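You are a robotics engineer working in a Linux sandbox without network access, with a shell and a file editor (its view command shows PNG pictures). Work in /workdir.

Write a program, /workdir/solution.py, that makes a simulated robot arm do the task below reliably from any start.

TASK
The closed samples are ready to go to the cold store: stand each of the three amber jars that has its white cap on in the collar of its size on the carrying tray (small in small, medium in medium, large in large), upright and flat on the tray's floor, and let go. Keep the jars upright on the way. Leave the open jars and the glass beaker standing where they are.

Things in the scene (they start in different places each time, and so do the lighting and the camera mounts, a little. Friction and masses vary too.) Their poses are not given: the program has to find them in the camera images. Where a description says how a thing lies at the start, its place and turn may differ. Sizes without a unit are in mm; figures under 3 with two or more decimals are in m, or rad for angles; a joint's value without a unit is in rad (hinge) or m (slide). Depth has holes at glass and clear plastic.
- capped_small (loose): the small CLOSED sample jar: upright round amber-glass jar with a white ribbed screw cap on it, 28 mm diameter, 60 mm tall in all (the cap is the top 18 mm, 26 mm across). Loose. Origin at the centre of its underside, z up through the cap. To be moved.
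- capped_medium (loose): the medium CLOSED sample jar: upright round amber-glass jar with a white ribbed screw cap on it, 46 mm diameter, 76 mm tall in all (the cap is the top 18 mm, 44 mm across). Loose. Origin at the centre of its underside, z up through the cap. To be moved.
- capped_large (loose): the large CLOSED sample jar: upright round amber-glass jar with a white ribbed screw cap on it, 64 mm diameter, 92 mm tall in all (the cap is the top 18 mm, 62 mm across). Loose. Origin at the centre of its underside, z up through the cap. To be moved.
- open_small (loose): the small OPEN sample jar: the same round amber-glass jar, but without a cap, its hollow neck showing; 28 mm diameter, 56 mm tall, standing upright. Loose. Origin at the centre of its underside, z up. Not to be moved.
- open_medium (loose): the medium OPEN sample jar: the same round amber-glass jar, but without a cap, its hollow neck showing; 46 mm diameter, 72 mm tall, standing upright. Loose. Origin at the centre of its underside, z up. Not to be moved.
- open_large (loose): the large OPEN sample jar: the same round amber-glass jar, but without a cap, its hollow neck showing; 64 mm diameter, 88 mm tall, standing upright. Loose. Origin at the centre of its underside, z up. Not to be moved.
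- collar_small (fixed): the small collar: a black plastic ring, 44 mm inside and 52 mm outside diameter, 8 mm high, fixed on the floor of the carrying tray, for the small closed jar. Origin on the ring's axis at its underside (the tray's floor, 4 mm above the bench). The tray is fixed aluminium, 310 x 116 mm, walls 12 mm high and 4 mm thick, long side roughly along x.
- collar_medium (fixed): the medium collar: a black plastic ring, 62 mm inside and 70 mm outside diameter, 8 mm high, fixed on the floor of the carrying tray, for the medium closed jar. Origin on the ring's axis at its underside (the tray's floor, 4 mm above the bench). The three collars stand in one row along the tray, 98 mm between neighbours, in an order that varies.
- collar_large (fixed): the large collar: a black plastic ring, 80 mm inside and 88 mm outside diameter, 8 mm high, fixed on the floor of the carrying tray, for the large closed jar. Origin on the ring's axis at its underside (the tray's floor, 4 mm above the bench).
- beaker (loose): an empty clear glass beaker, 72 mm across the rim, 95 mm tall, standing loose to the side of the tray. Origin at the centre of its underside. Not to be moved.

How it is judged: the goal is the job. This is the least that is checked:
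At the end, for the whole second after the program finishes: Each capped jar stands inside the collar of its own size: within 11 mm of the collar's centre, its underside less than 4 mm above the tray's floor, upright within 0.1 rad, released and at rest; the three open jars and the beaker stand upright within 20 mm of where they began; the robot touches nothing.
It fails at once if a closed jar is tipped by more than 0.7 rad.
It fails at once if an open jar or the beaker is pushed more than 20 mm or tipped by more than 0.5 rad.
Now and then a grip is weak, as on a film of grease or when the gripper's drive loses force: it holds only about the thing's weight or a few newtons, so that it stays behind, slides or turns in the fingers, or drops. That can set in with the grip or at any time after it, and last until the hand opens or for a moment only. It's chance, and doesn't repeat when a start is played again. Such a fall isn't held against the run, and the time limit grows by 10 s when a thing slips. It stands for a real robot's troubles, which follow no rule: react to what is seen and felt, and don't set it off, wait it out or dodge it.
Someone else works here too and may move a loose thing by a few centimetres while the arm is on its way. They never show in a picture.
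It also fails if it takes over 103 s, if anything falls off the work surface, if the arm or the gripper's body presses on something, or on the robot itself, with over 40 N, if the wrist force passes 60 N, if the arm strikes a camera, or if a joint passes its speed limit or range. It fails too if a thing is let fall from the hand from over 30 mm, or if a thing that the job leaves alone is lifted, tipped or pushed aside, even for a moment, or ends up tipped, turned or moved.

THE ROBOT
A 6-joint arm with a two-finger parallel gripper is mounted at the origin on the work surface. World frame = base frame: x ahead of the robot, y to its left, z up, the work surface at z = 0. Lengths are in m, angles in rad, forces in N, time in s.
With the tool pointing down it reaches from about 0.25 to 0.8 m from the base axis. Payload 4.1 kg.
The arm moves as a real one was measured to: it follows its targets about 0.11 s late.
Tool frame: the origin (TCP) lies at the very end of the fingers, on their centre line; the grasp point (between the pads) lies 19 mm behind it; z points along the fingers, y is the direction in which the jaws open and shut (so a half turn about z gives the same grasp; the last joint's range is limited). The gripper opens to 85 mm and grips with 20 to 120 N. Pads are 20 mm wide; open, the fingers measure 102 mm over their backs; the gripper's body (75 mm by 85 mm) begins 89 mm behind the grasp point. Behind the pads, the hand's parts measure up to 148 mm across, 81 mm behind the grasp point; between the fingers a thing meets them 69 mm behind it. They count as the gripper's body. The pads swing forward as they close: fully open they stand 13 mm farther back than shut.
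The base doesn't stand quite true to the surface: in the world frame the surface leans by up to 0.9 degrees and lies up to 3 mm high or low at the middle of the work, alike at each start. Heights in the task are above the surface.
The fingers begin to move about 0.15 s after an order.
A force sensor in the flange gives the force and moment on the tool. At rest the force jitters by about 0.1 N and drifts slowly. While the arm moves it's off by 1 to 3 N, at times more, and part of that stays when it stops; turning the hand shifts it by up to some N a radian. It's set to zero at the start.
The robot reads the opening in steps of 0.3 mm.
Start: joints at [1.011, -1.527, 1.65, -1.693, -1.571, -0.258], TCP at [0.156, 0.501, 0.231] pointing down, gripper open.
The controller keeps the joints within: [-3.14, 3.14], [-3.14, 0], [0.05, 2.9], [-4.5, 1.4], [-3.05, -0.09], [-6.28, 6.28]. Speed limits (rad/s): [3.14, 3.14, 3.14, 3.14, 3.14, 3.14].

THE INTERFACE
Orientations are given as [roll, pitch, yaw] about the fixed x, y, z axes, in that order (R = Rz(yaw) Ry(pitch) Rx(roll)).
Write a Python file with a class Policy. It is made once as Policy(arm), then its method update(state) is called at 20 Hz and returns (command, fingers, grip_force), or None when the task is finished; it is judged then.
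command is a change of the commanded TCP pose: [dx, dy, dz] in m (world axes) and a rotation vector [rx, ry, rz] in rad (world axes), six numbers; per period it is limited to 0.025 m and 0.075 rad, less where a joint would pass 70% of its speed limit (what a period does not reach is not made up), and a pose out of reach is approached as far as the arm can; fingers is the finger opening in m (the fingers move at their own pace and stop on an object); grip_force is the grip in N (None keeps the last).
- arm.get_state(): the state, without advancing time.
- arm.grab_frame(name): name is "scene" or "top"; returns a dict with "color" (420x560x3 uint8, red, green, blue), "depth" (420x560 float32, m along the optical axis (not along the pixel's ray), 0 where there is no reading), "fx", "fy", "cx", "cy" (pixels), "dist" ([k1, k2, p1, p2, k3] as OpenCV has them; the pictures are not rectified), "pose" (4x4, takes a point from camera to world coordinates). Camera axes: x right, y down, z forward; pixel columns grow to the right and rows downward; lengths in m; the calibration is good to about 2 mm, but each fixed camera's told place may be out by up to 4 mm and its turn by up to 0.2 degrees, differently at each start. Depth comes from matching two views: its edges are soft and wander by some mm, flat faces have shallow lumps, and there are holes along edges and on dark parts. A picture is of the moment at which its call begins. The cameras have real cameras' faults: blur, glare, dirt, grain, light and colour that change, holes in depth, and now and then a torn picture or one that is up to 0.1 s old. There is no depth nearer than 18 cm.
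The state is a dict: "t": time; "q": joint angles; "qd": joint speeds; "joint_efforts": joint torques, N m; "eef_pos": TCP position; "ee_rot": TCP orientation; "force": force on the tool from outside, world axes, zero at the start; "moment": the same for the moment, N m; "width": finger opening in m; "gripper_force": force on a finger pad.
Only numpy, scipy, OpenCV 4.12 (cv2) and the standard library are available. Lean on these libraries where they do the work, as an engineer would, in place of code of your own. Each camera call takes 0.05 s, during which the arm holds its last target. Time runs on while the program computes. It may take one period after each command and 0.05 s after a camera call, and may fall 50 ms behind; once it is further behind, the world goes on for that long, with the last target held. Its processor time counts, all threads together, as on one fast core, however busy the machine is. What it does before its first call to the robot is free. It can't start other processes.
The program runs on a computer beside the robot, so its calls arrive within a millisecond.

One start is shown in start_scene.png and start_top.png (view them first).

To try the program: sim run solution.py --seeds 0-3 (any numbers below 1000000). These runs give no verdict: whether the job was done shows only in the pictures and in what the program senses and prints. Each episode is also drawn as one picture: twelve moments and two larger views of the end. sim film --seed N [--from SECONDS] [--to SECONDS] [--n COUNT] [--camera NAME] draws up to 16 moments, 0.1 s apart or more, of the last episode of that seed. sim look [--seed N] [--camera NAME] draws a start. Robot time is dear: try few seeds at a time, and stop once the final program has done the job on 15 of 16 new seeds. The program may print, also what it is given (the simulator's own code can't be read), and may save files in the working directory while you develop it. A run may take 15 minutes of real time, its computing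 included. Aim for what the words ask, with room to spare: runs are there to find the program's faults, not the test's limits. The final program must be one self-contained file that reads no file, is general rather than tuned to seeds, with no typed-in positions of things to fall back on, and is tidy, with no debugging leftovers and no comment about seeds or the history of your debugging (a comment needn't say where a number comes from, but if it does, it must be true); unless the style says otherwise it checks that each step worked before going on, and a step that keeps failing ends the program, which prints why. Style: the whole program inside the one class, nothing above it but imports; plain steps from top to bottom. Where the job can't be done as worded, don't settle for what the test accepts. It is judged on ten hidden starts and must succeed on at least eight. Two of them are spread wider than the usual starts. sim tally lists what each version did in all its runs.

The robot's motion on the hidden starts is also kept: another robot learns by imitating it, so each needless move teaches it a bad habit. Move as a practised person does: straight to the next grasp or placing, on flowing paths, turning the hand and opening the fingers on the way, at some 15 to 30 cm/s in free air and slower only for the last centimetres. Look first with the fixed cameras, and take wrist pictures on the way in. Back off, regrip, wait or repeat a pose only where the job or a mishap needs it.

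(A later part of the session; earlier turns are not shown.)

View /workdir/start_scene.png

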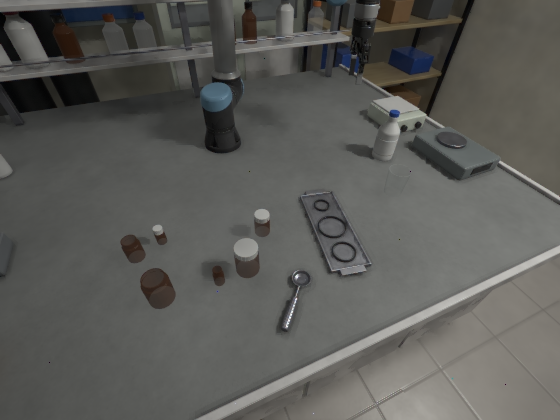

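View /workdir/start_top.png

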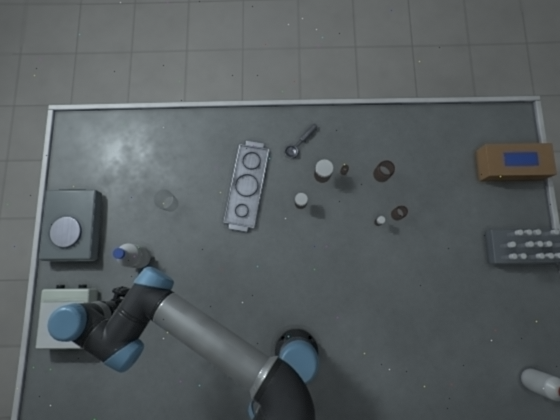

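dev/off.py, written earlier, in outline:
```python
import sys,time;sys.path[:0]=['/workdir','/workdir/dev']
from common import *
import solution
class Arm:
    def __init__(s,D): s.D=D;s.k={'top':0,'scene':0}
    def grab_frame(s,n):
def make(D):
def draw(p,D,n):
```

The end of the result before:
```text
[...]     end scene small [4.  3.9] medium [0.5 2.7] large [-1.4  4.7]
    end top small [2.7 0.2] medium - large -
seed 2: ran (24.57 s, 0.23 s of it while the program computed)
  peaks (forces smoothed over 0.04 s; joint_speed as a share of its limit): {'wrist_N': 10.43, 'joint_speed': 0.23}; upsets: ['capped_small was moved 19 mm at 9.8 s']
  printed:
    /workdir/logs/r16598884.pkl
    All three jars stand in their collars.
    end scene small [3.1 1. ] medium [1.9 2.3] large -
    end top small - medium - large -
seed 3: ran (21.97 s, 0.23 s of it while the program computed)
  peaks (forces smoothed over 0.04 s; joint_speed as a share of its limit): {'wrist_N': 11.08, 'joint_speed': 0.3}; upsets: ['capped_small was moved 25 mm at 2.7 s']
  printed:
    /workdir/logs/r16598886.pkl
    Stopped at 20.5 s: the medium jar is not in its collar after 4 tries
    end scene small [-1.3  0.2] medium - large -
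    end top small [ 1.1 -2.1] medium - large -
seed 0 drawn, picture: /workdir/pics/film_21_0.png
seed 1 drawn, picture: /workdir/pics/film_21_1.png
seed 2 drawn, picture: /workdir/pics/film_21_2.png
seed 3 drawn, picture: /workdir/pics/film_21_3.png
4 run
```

```bash
cd /workdir; cat > dev/log.py <<'E'
import pickle,sys,numpy as np
def read(nm):
    f=open(nm if '/' in nm else f'/workdir/logs/r{nm}.pkl','rb');T=[];F=[]
    while 1:
        try: r=pickle.load(f)
        except Exception: break
        (T if r[0]=='tick' else F).append(r[1:])
    return T,F
if __name__=='__main__':
    np.set_printoptions(precision=1,suppress=True,linewidth=200,floatmode='fixed')
    T,F=read(sys.argv[1]);rng=list(map(float,sys.argv[2:4]));pv=None;pp=None;pt={}
    for st,ph,hand,sent,op,th,col,ct in T:
        v=0 if pv is None else np.linalg.norm(st['eef_pos']-pv['eef_pos'])/(st['t']-pv['t']+1e-9);pv=st
        ch={k:x*1e3 for k,x in th.items() if k not in pt or abs(pt[k]-x).max()>1e-6};pt=th
        p0=ph.split('/')[0]
        if (rng and rng[0]<=st['t']<=rng[1]) or (not rng and (p0!=pp or ch or ct>.05)):
            print('%5.2f %-14s'%(st['t'],ph[:14]),hand[:3]*1e3,'%.2f'%hand[3],'dz%.1f'%((sent[2]-hand[2])*1e3),'v%.0f'%(v*1e3),st['force'],'w %.0f %.1f gf %.1f'%(op*1e3,st['width']*1e3,st['gripper_force']),'%.0fms'%(ct*1e3),*[f'{k}{x}' for k,x in ch.items()])
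        pp=p0
    print({k:v*1e3 for k,v in col.items()})
E
python3 dev/log.py 16598886; python3 dev/log.py 16598884
```

View /workdir/pics/film_21_3.png

```text
 0.00 reach          [155.9 502.5 230.2] 1.27 dz-0.0 v0 [0.0 0.0 0.0] w 54 85.3 gf 0.0 317ms small[ 552.7 -132.1   14.0   60.0] medium[ 562.9 -246.0   23.0   76.0] large[ 451.3 -308.2   32.0   92.0] beaker[564.4 433.3  36.0  95.0] open large[620.0 -48.0  32.0  88.0] open medium[ 654.7 -225.3   23.0   72.0] open small[ 466.0 -390.0   14.0   56.0]
 3.12 reach          [491.0 -33.1 156.7] -0.31 dz-9.6 v280 [-2.2 -0.7 -0.9] w 54 54.0 gf 0.0 3ms small[ 538.4 -110.5   14.0   60.0]
 4.12 grip           [ 538.2 -110.4   25.0] -0.18 dz-3.0 v56 [ 0.0 -2.5 -1.0] w 14 54.0 gf 0.0 0ms
 4.58 carry          [ 538.6 -110.6   22.3] -0.18 dz-0.2 v0 [-0.1 -1.8  3.4] w 14 25.2 gf 32.1 0ms
 7.12 release        [650.8 175.5  26.5] -0.18 dz-0.2 v7 [-1.3 -2.9  8.0] w 54 25.2 gf 32.5 0ms
 7.42 reach          [650.8 175.5  26.3] -0.18 dz0.1 v1 [-0.5 -2.3 -0.5] w 54 46.0 gf 0.0 9ms small[649.8 173.6  14.0  64.0]
10.18 grip           [ 562.8 -245.9   35.8] -0.38 dz-2.8 v56 [-0.1 -2.6 -1.0] w 32 72.0 gf 0.0 0ms
10.62 carry          [ 563.2 -246.2   33.5] -0.38 dz-0.3 v0 [ 0.3 -2.0  2.9] w 32 43.4 gf 31.9 0ms
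12.32 release        [538.0 107.3  69.0] -0.38 dz-0.2 v236 [ 0.6 -3.3  8.2] w 72 40.9 gf 38.5 0ms
12.68 reach          [538.0 107.4  68.8] -0.38 dz0.1 v4 [ 0.2 -2.0 -1.5] w 72 69.4 gf 0.1 10ms medium[536.3  94.3  23.0  84.4]
13.88 grip           [536.1  94.3  44.7] -0.62 dz-3.3 v59 [-0.4 -2.6 -1.6] w 32 72.0 gf 0.0 1ms
14.97 release        [536.3  94.3  41.4] -0.62 dz0.0 v0 [-0.6 -1.9 -0.4] w 72 32.1 gf 0.0 0ms
16.18 reach          [536.6  94.3 118.8] -0.62 dz3.8 v76 [ 0.2 -2.8 -0.6] w 72 72.0 gf 0.0 32ms medium[388.7 415.3  23.0  76.0]
17.43 reach          [447.5 288.1 156.8] -0.68 dz-2.5 v280 [-0.7 -4.6 -1.0] w 72 72.0 gf 0.0 2ms medium[394.8 419.5  23.0  76.0]
18.48 grip           [394.8 419.3  36.7] -0.73 dz-3.7 v63 [ 0.1 -2.9 -1.8] w 32 72.0 gf 0.0 0ms
18.77 release        [395.0 419.6  33.4] -0.73 dz-0.4 v2 [-0.7 -3.3  5.2] w 72 60.4 gf 26.2 0ms
18.98 reach          [394.9 419.5  33.1] -0.73 dz0.0 v7 [-0.7 -2.2 -0.7] w 72 66.6 gf 0.0 8ms medium[393.5 426.2  23.0  76.0]
20.02 grip           [393.4 426.0  37.8] -0.73 dz-4.7 v72 [-0.9 -2.9 -0.3] w 32 72.0 gf 0.0 0ms
20.32 release        [393.7 426.3  33.4] -0.73 dz-0.4 v4 [-0.9 -3.4  4.6] w 72 59.6 gf 26.3 0ms
20.52                [393.5 426.2  33.1] -0.73 dz-0.1 v8 [-1.0 -2.3 -0.5] w 72 65.8 gf 0.0 12ms medium[383.2 420.3  23.0  76.0]
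{'small': array([650.5, 175.5]), 'medium': array([552.5, 170.5]), 'large': array([455.5, 166.0])}
 0.00 reach          [156.2 503.3 227.9] 1.27 dz-0.0 v0 [0.0 0.0 0.0] w 72 85.3 gf 0.0 312ms small[ 563.2 -436.7   14.0   60.0] medium[ 567.4 -122.9   23.0   76.0] large[ 624.1 -294.4   32.0   92.0] beaker[622.7 387.6  36.0  95.0] open large[622.7 -21.3  32.0  88.0] open medium[ 650.7 -201.3   23.0   72.0] open small[438.0 -24.0  14.0  56.0]
 4.08 grip           [ 567.2 -122.8   37.5] -0.46 dz-4.4 v70 [-1.1 -0.9  0.1] w 32 72.0 gf 0.0 1ms
 4.53 carry          [ 567.7 -123.0   33.4] -0.46 dz-0.3 v0 [-1.5 -0.0  5.3] w 32 43.4 gf 32.8 6ms
 7.17 release        [656.6 132.5  36.7] -0.46 dz-0.2 v8 [-3.6 -0.4  8.0] w 72 43.4 gf 33.1 0ms
 7.47 reach          [656.6 132.5  36.5] -0.46 dz0.1 v0 [-3.0 -0.3  0.6] w 72 64.2 gf 0.0 14ms medium[656.4 133.4  23.0  80.0]
10.22 grip           [ 624.0 -294.3   49.1] -0.31 dz-4.1 v70 [-1.9 -1.5 -0.2] w 50 85.1 gf 0.0 0ms
10.62 carry          [ 624.5 -294.7   45.7] -0.31 dz-0.6 v1 [-1.7 -1.4  6.4] w 50 61.4 gf 35.2 7ms
14.32 release        [466.9 180.0  49.0] -0.31 dz-0.2 v11 [-2.8 -0.4  7.5] w 85 61.4 gf 35.3 0ms
14.62 reach          [466.9 180.0  48.8] -0.31 dz0.1 v0 [-2.1 -0.9  0.6] w 85 82.2 gf 0.0 13ms large[467.5 181.9  32.0  96.0]
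16.98 reach          [ 542.5 -302.8  123.4] -0.20 dz-2.8 v281 [-1.8  0.1 -0.8] w 54 54.0 gf 0.0 1ms small[ 578.6 -444.8   14.0   60.0]
17.98 grip           [ 578.5 -444.7   25.8] -0.16 dz-3.8 v67 [-2.2 -1.0  0.2] w 14 54.0 gf 0.0 0ms
18.43 carry          [ 578.8 -445.0   22.3] -0.16 dz-0.2 v0 [-1.9 -0.8  3.2] w 14 25.2 gf 32.6 1ms
22.12 release        [561.6 156.0  24.8] -0.16 dz-0.2 v9 [-2.5 -1.1  9.4] w 54 25.2 gf 33.1 0ms
22.43 withdraw/finis [561.6 156.0  24.6] -0.16 dz0.1 v1 [-2.0 -1.3  0.1] w 54 46.0 gf 0.0 9ms small[564.3 153.5  14.0  64.0]
23.18                [561.9 156.0  96.0] -0.16 dz5.8 v100 [-1.9 -0.7  0.1] w 54 54.0 gf 0.0 0ms
{'small': array([561.5, 156.0]), 'medium': array([656.5, 132.5]), 'large': array([467.0, 180.0])}
```

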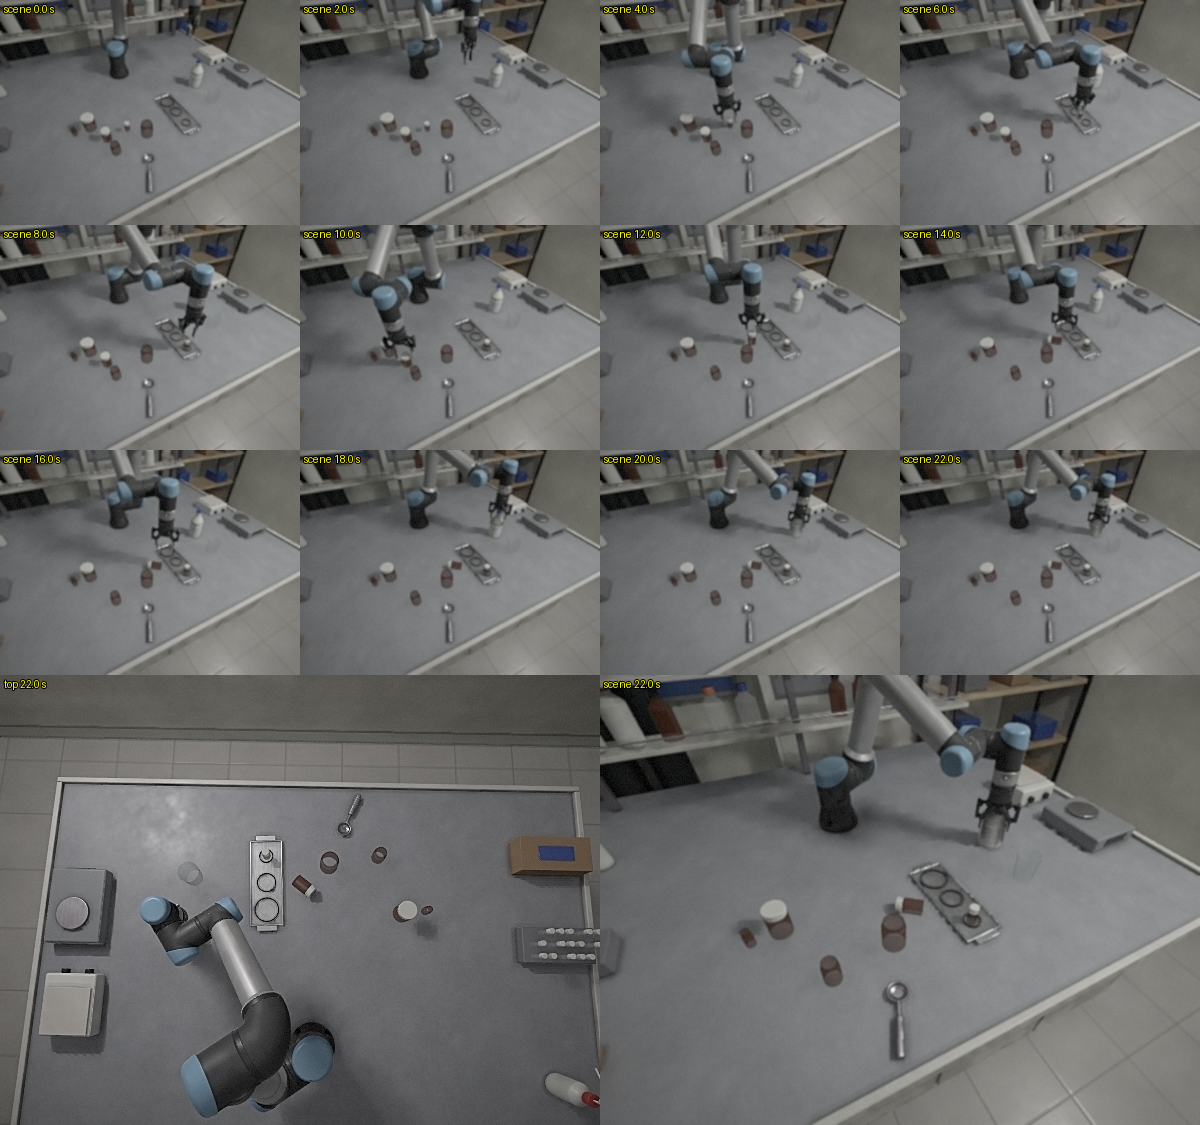

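```bash
cd /workdir; python3 dev/log.py 16598886 10.1 12.8; sim film --seed 3 --from 11.4 --to 12.9 --n 16; sim tally
```

```text
10.12 reach/finish_r [ 562.8 -245.9   38.6] -0.38 dz-5.6 v79 [-0.1 -2.0 -0.9] w 72 72.0 gf 0.0 0ms
10.18 grip           [ 562.8 -245.9   35.8] -0.38 dz-2.8 v56 [-0.1 -2.6 -1.0] w 32 72.0 gf 0.0 0ms
10.22 grip           [ 562.8 -245.9   34.2] -0.38 dz-1.2 v33 [ 0.0 -2.7 -1.0] w 32 72.0 gf 0.0 19ms
10.32 grip           [ 562.8 -245.9   33.1] -0.38 dz-0.1 v11 [-0.6 -2.6 -1.0] w 32 72.0 gf 0.0 0ms
10.38 grip           [ 562.9 -245.9   33.0] -0.38 dz-0.0 v2 [-0.4 -2.9 -1.1] w 32 66.0 gf 0.0 0ms
10.43 grip           [ 562.9 -245.9   33.0] -0.38 dz-0.0 v1 [-0.6 -2.8 -1.1] w 32 58.6 gf 0.0 0ms
10.47 grip           [ 562.9 -246.0   33.0] -0.38 dz0.0 v0 [-0.8 -2.8 -1.2] w 32 51.1 gf 0.0 0ms
10.53 grip           [ 563.0 -246.0   33.1] -0.38 dz-0.1 v3 [-3.9 -1.0 20.5] w 32 43.9 gf 26.2 0ms
10.57 grip           [ 563.2 -246.2   33.5] -0.38 dz-0.5 v9 [ 0.3 -2.1  3.1] w 32 43.4 gf 31.8 0ms
10.62 carry          [ 563.2 -246.2   33.5] -0.38 dz-0.3 v0 [ 0.3 -2.0  2.9] w 32 43.4 gf 31.9 0ms
10.68 carry          [ 563.2 -246.2   33.5] -0.38 dz0.6 v0 [ 0.3 -2.2  3.0] w 32 43.4 gf 31.9 0ms
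10.72 carry          [ 563.1 -246.1   33.4] -0.38 dz3.3 v2 [ 0.3 -2.1  0.1] w 32 43.4 gf 29.8 1ms
10.78 carry          [ 562.9 -246.0   33.6] -0.38 dz8.1 v6 [-0.2 -2.0 -2.9] w 32 43.7 gf 27.5 0ms
10.82 carry          [ 562.7 -245.9   34.7] -0.38 dz13.5 v23 [-0.7 -1.7 -1.8] w 32 45.2 gf 4.3 0ms
10.88 carry          [ 562.6 -245.7   37.5] -0.38 dz17.3 v56 [ 0.2 -3.0 -2.5] w 32 45.2 gf 4.0 0ms
10.93 carry          [ 562.1 -245.1   42.1] -0.38 dz18.0 v93 [-0.2 -2.9 -1.8] w 32 45.2 gf 3.5 0ms
10.97 carry          [ 560.9 -243.1   47.9] -0.38 dz15.6 v124 [ 0.9 -4.0 -2.1] w 32 45.0 gf 4.0 0ms
11.03 carry          [ 558.8 -238.6   53.7] -0.38 dz11.8 v154 [ 0.1 -4.7 -1.8] w 32 42.9 gf 10.8 0ms
11.07 carry          [ 556.0 -230.9   58.6] -0.38 dz8.3 v191 [ 0.3 -3.5 -2.2] w 32 43.2 gf 4.8 0ms
11.12 carry          [ 552.8 -220.5   62.2] -0.38 dz5.7 v228 [ 0.2 -2.7 -2.1] w 32 40.9 gf 37.6 0ms
11.18 carry          [ 549.9 -208.4   64.7] -0.38 dz3.9 v255 [ 0.1 -2.6 -1.9] w 32 40.9 gf 37.7 0ms
11.22 carry          [ 547.2 -195.3   66.4] -0.38 dz2.8 v270 [-1.1 -2.5 -1.3] w 32 40.9 gf 37.7 0ms
11.28 carry          [ 544.8 -181.7   67.5] -0.38 dz2.1 v276 [-0.1 -2.4 -2.4] w 32 40.9 gf 37.7 0ms
11.32 carry          [ 542.8 -167.9   68.4] -0.38 dz1.6 v278 [-0.4 -2.5 -2.5] w 32 40.9 gf 37.7 0ms
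11.38 carry          [ 541.0 -154.1   69.0] -0.38 dz1.3 v280 [ 0.3 -2.1 -1.7] w 32 40.9 gf 37.7 0ms
11.43 carry          [ 539.4 -140.2   69.5] -0.38 dz1.0 v280 [-0.0 -2.5 -2.4] w 32 40.9 gf 37.7 0ms
11.47 carry          [ 538.1 -126.3   69.9] -0.38 dz0.8 v280 [-1.4 -2.5 -2.6] w 32 40.9 gf 37.7 0ms
11.53 carry          [ 536.9 -112.3   70.2] -0.38 dz0.7 v280 [-0.5 -2.5 -1.5] w 32 40.9 gf 37.7 0ms
11.57 carry          [535.9 -98.4  70.4] -0.38 dz0.5 v280 [-0.8 -2.1 -1.3] w 32 40.9 gf 37.7 1ms
11.62 carry          [535.0 -84.4  70.6] -0.38 dz0.4 v280 [-0.4 -1.7 -2.3] w 32 40.9 gf 37.7 0ms
11.68 carry          [534.3 -70.5  70.8] -0.38 dz0.3 v280 [-0.5 -3.3 -1.8] w 32 40.9 gf 37.7 1ms
11.72 carry          [533.7 -56.5  70.9] -0.38 dz0.1 v280 [-0.4 -2.3 -2.0] w 32 40.9 gf 37.7 0ms
11.78 carry          [533.3 -42.5  70.9] -0.38 dz0.0 v280 [-0.5 -3.0 -2.1] w 32 40.9 gf 37.7 0ms
11.82 carry          [532.9 -28.5  71.0] -0.38 dz-0.1 v280 [-0.2 -2.8 -2.6] w 32 40.9 gf 37.7 0ms
11.88 carry          [532.8 -14.5  71.0] -0.38 dz-0.2 v280 [ 0.1 -2.8 -1.9] w 32 40.9 gf 37.7 0ms
11.93 carry          [532.7  -0.6  70.9] -0.38 dz-0.3 v280 [ 0.2 -2.0 -1.2] w 32 40.9 gf 37.7 0ms
11.97 carry          [532.7  13.4  70.8] -0.38 dz-0.5 v280 [-0.6 -2.7 -2.8] w 32 40.9 gf 37.7 0ms
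12.03 carry          [533.0  27.4  70.7] -0.38 dz-0.7 v280 [ 0.0 -3.2 -2.3] w 32 40.9 gf 37.7 0ms
12.07 carry          [533.3  41.4  70.5] -0.38 dz-0.9 v280 [ 0.2 -3.4 -2.6] w 32 40.9 gf 37.7 0ms
12.12 carry          [533.9  55.3  70.2] -0.38 dz-1.1 v279 [-0.1 -1.9 -2.1] w 32 40.9 gf 37.7 0ms
12.18 carry          [534.6  69.2  69.9] -0.38 dz-1.2 v277 [ 0.2 -2.8 -0.5] w 32 40.9 gf 37.7 0ms
12.22 carry          [535.5  82.7  69.5] -0.38 dz-1.5 v271 [-1.0 -2.8 -1.1] w 32 40.9 gf 37.7 0ms
12.28 carry          [536.5  95.6  69.1] -0.38 dz-1.7 v258 [-1.1 -0.6  0.5] w 32 40.9 gf 37.9 0ms
12.32 release        [538.0 107.3  69.0] -0.38 dz-0.2 v236 [ 0.6 -3.3  8.2] w 72 40.9 gf 38.5 0ms
12.38 release        [539.3 117.1  68.9] -0.38 dz-0.1 v197 [ 0.1  4.0 10.3] w 72 40.9 gf 38.7 0ms
12.43 release        [539.3 116.8  69.1] -0.38 dz-0.2 v5 [ 0.3 -0.2  7.2] w 72 40.9 gf 38.5 0ms
12.47 release        [538.8 112.1  69.2] -0.38 dz-0.3 v94 [-1.0 -2.7  5.3] w 72 40.9 gf 38.3 0ms
12.53 release        [538.3 109.3  69.0] -0.38 dz-0.1 v58 [-0.5 -2.1 -0.7] w 72 47.0 gf 0.0 0ms
12.57 release        [538.1 108.0  68.9] -0.38 dz-0.0 v26 [ 0.6 -1.4 -1.0] w 72 54.5 gf 0.0 1ms
12.62 release        [538.0 107.5  68.8] -0.38 dz-0.0 v10 [ 0.1 -2.2 -1.4] w 72 61.9 gf 0.1 0ms
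12.68 reach          [538.0 107.4  68.8] -0.38 dz0.1 v4 [ 0.2 -2.0 -1.5] w 72 69.4 gf 0.1 10ms medium[536.3  94.3  23.0  84.4]
12.78 reach          [538.0 107.3  68.8] -0.38 dz1.1 v1 [ 0.0 -2.2 -1.4] w 72 72.0 gf 0.1 0ms
{'small': array([650.5, 175.5]), 'medium': array([552.5, 170.5]), 'large': array([455.5, 166.0])}
picture: /workdir/pics/part_0_3.png
version 1, dev/cap.py: 16 runs, on seeds 0-15; peak wrist force 0 N, highest fall 0 mm, largest shift of a thing to be left alone 0 mm
version 2, dev/e1.py: 1 runs, on seeds 2; peak wrist force 25 N, highest fall 0 mm, largest shift of a thing to be left alone 0 mm
version 3, dev/w.py: 4 runs, on seeds 0-3; peak wrist force 14 N, highest fall 8 mm, largest shift of a thing to be left alone 11 mm
The program as it stands hasn't run.
```

View /workdir/pics/part_0_3.png

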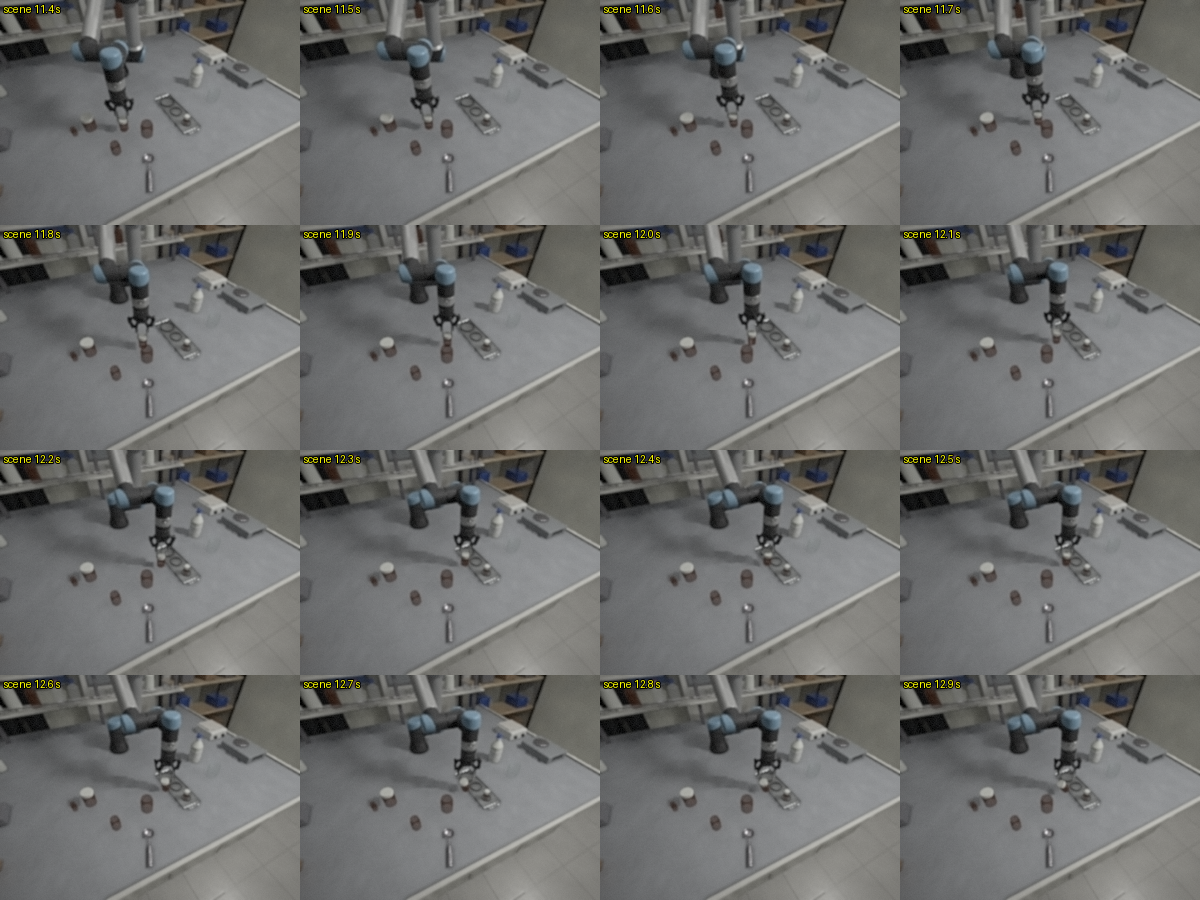

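```bash
cd /workdir; cat > dev/rep.py <<'E'
import sys;sys.path[:0]=['/workdir','/workdir/dev']
from log import *;from off import make
import cv2
np.set_printoptions(precision=0,suppress=True,linewidth=200)
for nm in sys.argv[1:]:
    T,F=read(nm);D={'top':[f[2] for f in F[:3]],'scene':[f[2] for f in F[3:6]],'state':F[0][1]};p=make(D)
    if 0:
        pass
    v=p.view('scene',D['scene'][0]);c=np.array(list(p.collars.values()));m=c.mean(0);ax=c[c[:,0].argmax()]-c[c[:,0].argmin()];ax/=np.linalg.norm(ax)
    P=v['eye']+v['rays']*v['depth'][...,None];a=(P[...,:2]-m)@ax;b=(P[...,:2]-m)@[-ax[1],ax[0]]
    print('tray wall',np.nanpercentile(P[...,2][(abs(a)<.14)&(abs(abs(b)-.056)<.004)],[50,80,95])*1e3,'handle',np.nanpercentile(P[...,2][(abs(abs(a)-.163)<.006)&(abs(b)<.025)],[50,80,95])*1e3)
    for n,st,f in F[6:]:
        if n!='scene':continue
        tk=[t for t in T if t[0]['t']==st['t']][0];v=p.view(n,f);o=''
        for k in p.JARS:
            ref=tk[5][k];p.things[k]=ref.copy();ok=p.find_jar([v],k,p.around(ref,.06))
            g=p.around(ref,ref[2]+.008);h=p.section(v,v['height'],g,ref[3]-.009);d=np.hypot(g[0][:,None]-ref[0],g[1]-ref[1])<ref[2]+.008
            o+=' | %s fit %.2f hid %.2f err %s'%(k[0],v['cap fit'].max(),(h[d]>ref[3]+.01).mean(),(p.things[k]-ref)[[0,1,3]]*1e3 if ok else '-')
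        print('%.2f %-12s z%3.0f'%(st['t'],tk[1][:12],tk[2][2]*1e3),o)
E
python3 dev/rep.py 16598942 16598868 16598884; python3 dev/log.py 16598942 2.6 4.4
```

```text
tray wall [ 7. 11. 13.] handle [12. 13. 15.]
2.98 reach/glance z156  | s fit 0.90 hid 0.00 err [-1.  1.  0.] | m fit 0.97 hid 0.00 err [-1.  0.  0.] | l fit 0.98 hid 0.00 err [-1.  1.  0.]
3.27 reach/glance z141  | s fit 0.94 hid 0.00 err [-0.  1.  0.] | m fit 0.98 hid 0.00 err [-1. -0.  0.] | l fit 0.97 hid 0.00 err [-1.  1.  0.]
3.58 reach/glance z105  | s fit 0.92 hid 0.02 err [-1.  0.  0.] | m fit 0.97 hid 0.00 err [-2.  0.  0.] | l fit 0.98 hid 0.00 err [-1.  1.  0.]
4.12 grip         z 34  | s fit 0.54 hid 0.44 err - | m fit 0.87 hid 0.00 err [-2.  1.  0.] | l fit 0.97 hid 0.00 err [-1.  1.  0.]
8.03 reach        z 36  | s fit 0.89 hid 0.00 err [ 0. -0.  0.] | m fit 0.77 hid 0.01 err [0. 0. 0.] | l fit 0.98 hid 0.00 err [-0.  1.  0.]
9.78 reach/glance z158  | s fit 0.93 hid 0.00 err [1. 0. 0.] | m fit 0.97 hid 0.00 err [1. 2. 0.] | l fit 0.99 hid 0.00 err [-2.  1.  0.]
10.07 reach/glance z154  | s fit 0.94 hid 0.00 err [0. 1. 0.] | m fit 0.93 hid 0.00 err [0. 2. 0.] | l fit 0.97 hid 0.00 err [-1.  1.  0.]
10.38 reach/glance z130  | s fit 0.75 hid 0.09 err [-1. -2.  0.] | m fit 0.95 hid 0.00 err [1. 2. 0.] | l fit 0.97 hid 0.00 err [-1.  1.  0.]
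10.97 grip         z 46  | s fit 0.16 hid 0.71 err - | m fit 0.97 hid 0.00 err [1. 1. 0.] | l fit 0.88 hid 0.00 err [-0.  1.  0.]
14.93 reach        z 49  | s fit 0.95 hid 0.00 err [-0.  1.  0.] | m fit 0.93 hid 0.05 err [-4.  4.  0.] | l fit 0.63 hid 0.01 err [-0. -0.  0.]
16.73 reach/glance z126  | s fit 0.89 hid 0.00 err [-0.  1.  0.] | m fit 0.93 hid 0.00 err [2. 2. 0.] | l fit 0.99 hid 0.00 err [0. 1. 0.]
17.02 reach/glance z122  | s fit 0.90 hid 0.00 err [-1.  1.  0.] | m fit 0.97 hid 0.00 err [2. 1. 0.] | l fit 0.99 hid 0.00 err [0. 1. 0.]
17.32 reach/glance z100  | s fit 0.94 hid 0.00 err [-0.  0.  0.] | m fit 0.94 hid 0.00 err [2. 1. 0.] | l fit 0.80 hid 0.00 err [ 4. -1.  0.]
17.88 grip         z 24  | s fit 0.72 hid 0.00 err [ 1. -1.  0.] | m fit 0.97 hid 0.00 err [1. 2. 0.] | l fit 0.90 hid 0.00 err [-1.  0.  0.]
21.62 withdraw/fin z 29  | s fit 0.82 hid 0.00 err [-0.  0.  0.] | m fit 0.09 hid 0.78 err - | l fit 0.77 hid 0.00 err [-1. -4.  0.]
22.38              z 97  | s fit 0.95 hid 0.00 err [ 1. -1.  0.] | m fit 0.40 hid 0.29 err - | l fit 0.98 hid 0.00 err [0. 2. 0.]
tray wall [ 5. 10. 12.] handle [10. 12. 14.]
3.06 reach/glance z145  | s fit 0.98 hid 0.00 err [-1.  1.  0.] | m fit 0.95 hid 0.00 err [-1.  1.  0.] | l fit 0.97 hid 0.00 err [-1.  3.  0.]
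3.36 reach/glance z128  | s fit 0.91 hid 0.00 err [0. 1. 0.] | m fit 0.97 hid 0.00 err [-1.  1.  0.] | l fit 0.97 hid 0.00 err [-2.  3.  0.]
3.66 reach/glance z 94  | s fit 0.97 hid 0.00 err [-1.  1.  0.] | m fit 0.97 hid 0.00 err [-1.  0.  0.] | l fit 0.95 hid 0.00 err [-2.  3.  0.]
4.21 grip         z 23  | s fit 0.90 hid 0.00 err [-2. -1.  0.] | m fit 0.98 hid 0.00 err [-1.  1.  0.] | l fit 0.97 hid 0.00 err [-2.  3.  0.]
8.06 reach        z 25  | s fit 0.75 hid 0.00 err [-0. -0.  0.] | m fit 0.97 hid 0.00 err [-1.  1.  0.] | l fit 0.95 hid 0.00 err [-2.  3.  0.]
9.96 reach/glance z141  | s fit 0.92 hid 0.00 err [-1. -3.  0.] | m fit 0.98 hid 0.00 err [-1.  0.  0.] | l fit 0.95 hid 0.00 err [-1.  3.  0.]
10.26 reach/glance z137  | s fit 0.99 hid 0.00 err [-2. -1.  0.] | m fit 0.95 hid 0.00 err [-1.  1.  0.] | l fit 0.98 hid 0.00 err [-2.  3.  0.]
10.56 reach/glance z108  | s fit 0.98 hid 0.00 err [-2. -2.  0.] | m fit 0.95 hid 0.00 err [-1.  1.  0.] | l fit 0.96 hid 0.00 err [-1.  3.  0.]
11.11 grip         z 34  | s fit 0.99 hid 0.00 err [-2. -2.  0.] | m fit 0.88 hid 0.00 err [-2.  0.  0.] | l fit 0.97 hid 0.00 err [-2.  3.  0.]
15.01 reach        z 36  | s fit 0.92 hid 0.00 err [-1. -3.  0.] | m fit 0.83 hid 0.00 err [-0. -0.  0.] | l fit 0.97 hid 0.00 err [-2.  3.  0.]
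17.81 reach/glance z155  | s fit 0.97 hid 0.00 err [-0. -2.  0.] | m fit 0.97 hid 0.00 err [ 0. -1.  0.] | l fit 0.98 hid 0.00 err [-1.  3.  0.]
18.11 reach/glance z150  | s fit 0.96 hid 0.00 err [-1. -1.  0.] | m fit 0.98 hid 0.00 err [ 0. -1.  0.] | l fit 0.98 hid 0.00 err [-1.  3.  0.]
18.41 reach/glance z126  | s fit 0.93 hid 0.00 err [ 0. -2.  0.] | m fit 0.98 hid 0.00 err [ 1. -1.  0.] | l fit 0.97 hid 0.00 err [-2.  4.  0.]
18.96 grip         z 47  | s fit 0.99 hid 0.00 err [-1. -3.  0.] | m fit 0.98 hid 0.00 err [ 0. -1.  0.] | l fit 0.86 hid 0.00 err [-3. -1.  0.]
24.01 withdraw/fin z 47  | s fit 0.98 hid 0.00 err [-2. -1.  0.] | m fit 0.99 hid 0.00 err [ 0. -0.  0.] | l fit 0.87 hid 0.01 err [-0.  0.  0.]
24.81              z129  | s fit 0.97 hid 0.00 err [ 1. -2.  0.] | m fit 0.99 hid 0.00 err [ 1. -0.  0.] | l fit 1.00 hid 0.00 err [-0.  0.  0.]
tray wall [ 7. 10. 12.] handle [11. 12. 15.]
2.98 reach/glance z167  | s fit 0.93 hid 0.00 err [0. 1. 0.] | m fit 0.94 hid 0.00 err [-1.  1.  0.] | l fit 0.98 hid 0.00 err [-1. -0.  0.]
3.27 reach/glance z152  | s fit 0.97 hid 0.00 err [0. 1. 0.] | m fit 0.97 hid 0.00 err [-0.  1.  0.] | l fit 0.98 hid 0.00 err [-1. -1.  0.]
3.58 reach/glance z114  | s fit 0.97 hid 0.00 err [-1.  1.  0.] | m fit 0.96 hid 0.00 err [-0.  1.  0.] | l fit 0.98 hid 0.00 err [-1. -0.  0.]
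4.12 grip         z 35  | s fit 0.97 hid 0.00 err [0. 1. 0.] | m fit 0.88 hid 0.00 err [-1.  1.  0.] | l fit 0.98 hid 0.00 err [-1. -0.  0.]
7.47 reach        z 36  | s fit 0.97 hid 0.00 err [-0.  1.  0.] | m fit 0.88 hid 0.00 err [ 0. -0.  0.] | l fit 0.98 hid 0.00 err [-1. -1.  0.]
9.12 reach/glance z158  | s fit 0.98 hid 0.00 err [0. 1. 0.] | m fit 0.99 hid 0.00 err [1. 0. 0.] | l fit 0.98 hid 0.00 err [-1. -0.  0.]
9.43 reach/glance z154  | s fit 0.96 hid 0.00 err [-0.  1.  0.] | m fit 1.00 hid 0.00 err [1. 1. 0.] | l fit 0.98 hid 0.00 err [-1. -0.  0.]
9.72 reach/glance z125  | s fit 0.97 hid 0.00 err [0. 1. 0.] | m fit 0.99 hid 0.00 err [1. 1. 0.] | l fit 0.98 hid 0.00 err [-1. -1.  0.]
10.28 grip         z 47  | s fit 0.96 hid 0.00 err [16. -9.  0.] | m fit 0.99 hid 0.00 err [1. 1. 0.] | l fit 0.89 hid 0.00 err [-2. -4.  0.]
14.62 reach        z 49  | s fit 0.98 hid 0.00 err [16. -8.  0.] | m fit 0.99 hid 0.00 err [1. 1. 0.] | l fit 0.85 hid 0.00 err [0. 0. 0.]
16.88 reach/glance z125  | s fit 0.98 hid 0.00 err [15. -8.  0.] | m fit 0.98 hid 0.00 err [ 2. -0.  0.] | l fit 0.98 hid 0.00 err [0. 1. 0.]
17.18 reach/glance z119  | s fit 0.97 hid 0.00 err [-0. -0.  0.] | m fit 0.98 hid 0.00 err [2. 1. 0.] | l fit 0.99 hid 0.00 err [-0.  1.  0.]
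17.48 reach/glance z 96  | s fit 0.96 hid 0.00 err [0. 0. 0.] | m fit 1.00 hid 0.00 err [2. 1. 0.] | l fit 0.98 hid 0.00 err [-0.  1.  0.]
18.02 grip         z 24  | s fit 0.82 hid 0.02 err [ 0. -0.  0.] | m fit 0.97 hid 0.00 err [1. 1. 0.] | l fit 0.99 hid 0.00 err [-1.  1.  0.]
22.43 withdraw/fin z 25  | s fit 0.82 hid 0.06 err [0. 1. 0.] | m fit 0.99 hid 0.00 err [2. 1. 0.] | l fit 0.22 hid 0.61 err -
23.18              z 96  | s fit 0.93 hid 0.00 err [0. 4. 0.] | m fit 0.97 hid 0.00 err [2. 1. 0.] | l fit 0.22 hid 0.46 err -
 2.62 reach          [344.9  48.2 169.0] 0.21 dz-5.7 v280 [ 4.4 -4.3 -0.7] w 72 72.0 gf 0.0 0ms
 2.67 reach          [350.2  35.4 167.2] 0.18 dz-5.8 v280 [ 4.8 -3.4 -0.5] w 72 72.0 gf 0.0 0ms
 2.73 reach          [355.5  22.6 165.4] 0.15 dz-5.9 v280 [ 4.9 -4.0 -1.3] w 72 72.0 gf 0.0 0ms
 2.77 reach          [360.9   9.8 163.6] 0.12 dz-6.1 v280 [ 4.9 -3.7 -1.2] w 72 72.0 gf 0.0 0ms
 2.83 reach          [366.2  -3.0 161.7] 0.09 dz-6.3 v280 [ 4.5 -4.4  0.3] w 72 72.0 gf 0.0 0ms
 2.88 reach          [371.5 -15.9 159.8] 0.06 dz-6.5 v280 [ 5.4 -4.7 -0.6] w 72 72.0 gf 0.0 0ms
 2.92 reach/glance   [376.8 -28.7 157.8] 0.03 dz-7.8 v280 [ 5.9 -5.1 -0.8] w 72 72.0 gf 0.0 0ms
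 2.98 reach/glance   [382.2 -41.6 155.7] -0.00 dz-9.4 v284 [ 4.5 -3.6 -0.2] w 72 72.0 gf 0.0 8ms
 3.08 reach          [392.6 -67.2 151.3] -0.06 dz-7.6 v279 [ 4.4 -3.9  0.2] w 72 72.0 gf 0.0 2ms
 3.12 reach          [397.5 -78.7 149.3] -0.09 dz-8.4 v253 [ 4.6 -5.4 -0.9] w 72 72.0 gf 0.0 0ms
 3.17 reach          [403.0 -91.8 146.8] -0.12 dz-9.1 v290 [ 4.2 -6.0 -0.3] w 72 72.0 gf 0.0 0ms
 3.23 reach/glance   [ 408.4 -104.9  144.1] -0.15 dz-12.2 v288 [ 4.8 -7.2  0.9] w 72 72.0 gf 0.0 0ms
 3.27 reach/glance   [ 413.8 -117.9  141.2] -0.18 dz-17.6 v288 [ 4.3 -4.8  0.9] w 72 72.0 gf 0.0 6ms
 3.38 reach          [ 424.0 -143.0  134.1] -0.24 dz-18.8 v280 [ 4.2 -6.1  0.3] w 72 72.0 gf 0.0 4ms
 3.42 reach          [ 428.7 -153.8  129.9] -0.27 dz-24.9 v250 [ 4.4 -7.1  1.2] w 72 72.0 gf 0.0 1ms
 3.48 reach          [ 433.4 -165.0  123.5] -0.29 dz-29.6 v275 [ 5.4 -8.3  0.5] w 72 72.0 gf 0.0 0ms
 3.52 reach/glance   [ 437.0 -174.0  115.2] -0.31 dz-36.8 v255 [ 6.1 -8.4  0.1] w 72 72.0 gf 0.0 0ms
 3.58 reach/glance   [ 439.4 -180.0  105.2] -0.33 dz-39.7 v238 [ 5.3 -8.7  0.8] w 72 72.0 gf 0.0 9ms
 3.67 reach          [ 440.9 -184.6   84.2] -0.34 dz-26.1 v215 [ 3.9 -7.3 -0.3] w 72 72.0 gf 0.0 0ms
 3.73 reach          [ 441.4 -185.4   76.1] -0.34 dz-24.3 v164 [ 4.3 -8.0  0.1] w 72 72.0 gf 0.0 0ms
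 3.77 reach          [ 441.5 -185.6   67.4] -0.34 dz-21.3 v174 [ 5.0 -8.5 -0.1] w 72 72.0 gf 0.0 0ms
 3.83 reach          [ 441.5 -185.6   59.6] -0.34 dz-18.5 v155 [ 5.2 -7.6 -0.6] w 72 72.0 gf 0.0 1ms
 3.88 reach/finish_r [ 441.4 -185.6   52.9] -0.34 dz-15.8 v134 [ 5.1 -7.3 -0.6] w 72 72.0 gf 0.0 0ms
 3.92 reach/finish_r [ 441.4 -185.6   47.1] -0.34 dz-12.6 v116 [ 4.0 -7.0 -0.6] w 72 72.0 gf 0.0 1ms
 3.98 reach/finish_r [ 441.4 -185.6   42.2] -0.34 dz-8.9 v99 [ 5.0 -7.7 -0.7] w 72 72.0 gf 0.0 0ms
 4.03 reach/finish_r [ 441.4 -185.6   38.3] -0.34 dz-5.3 v78 [ 4.9 -6.6 -0.6] w 72 72.0 gf 0.0 0ms
 4.08 grip           [ 441.4 -185.5   35.6] -0.34 dz-2.6 v53 [ 4.8 -7.4 -0.4] w 32 72.0 gf 0.0 0ms
 4.12 grip           [ 441.4 -185.6   34.2] -0.34 dz-1.2 v29 [ 5.2 -8.2 -0.4] w 32 72.0 gf 0.0 14ms
 4.22 grip           [ 441.4 -185.6   33.1] -0.34 dz-0.1 v10 [ 5.4 -7.4 -0.0] w 32 72.0 gf 0.0 0ms
 4.28 grip           [ 441.5 -185.6   33.0] -0.34 dz-0.0 v2 [ 5.5 -7.4 -0.1] w 32 66.0 gf 0.0 0ms
 4.33 grip           [ 441.5 -185.6   33.0] -0.34 dz-0.0 v1 [ 5.2 -7.4 -0.6] w 32 58.6 gf 0.0 0ms
 4.38 grip           [ 441.5 -185.6   33.0] -0.34 dz-0.0 v0 [ 5.4 -7.4 -0.3] w 32 51.1 gf 0.0 0ms
{'small': array([533.0, 259.0]), 'medium': array([439.5, 287.5]), 'large': array([627.5, 231.0])}
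```

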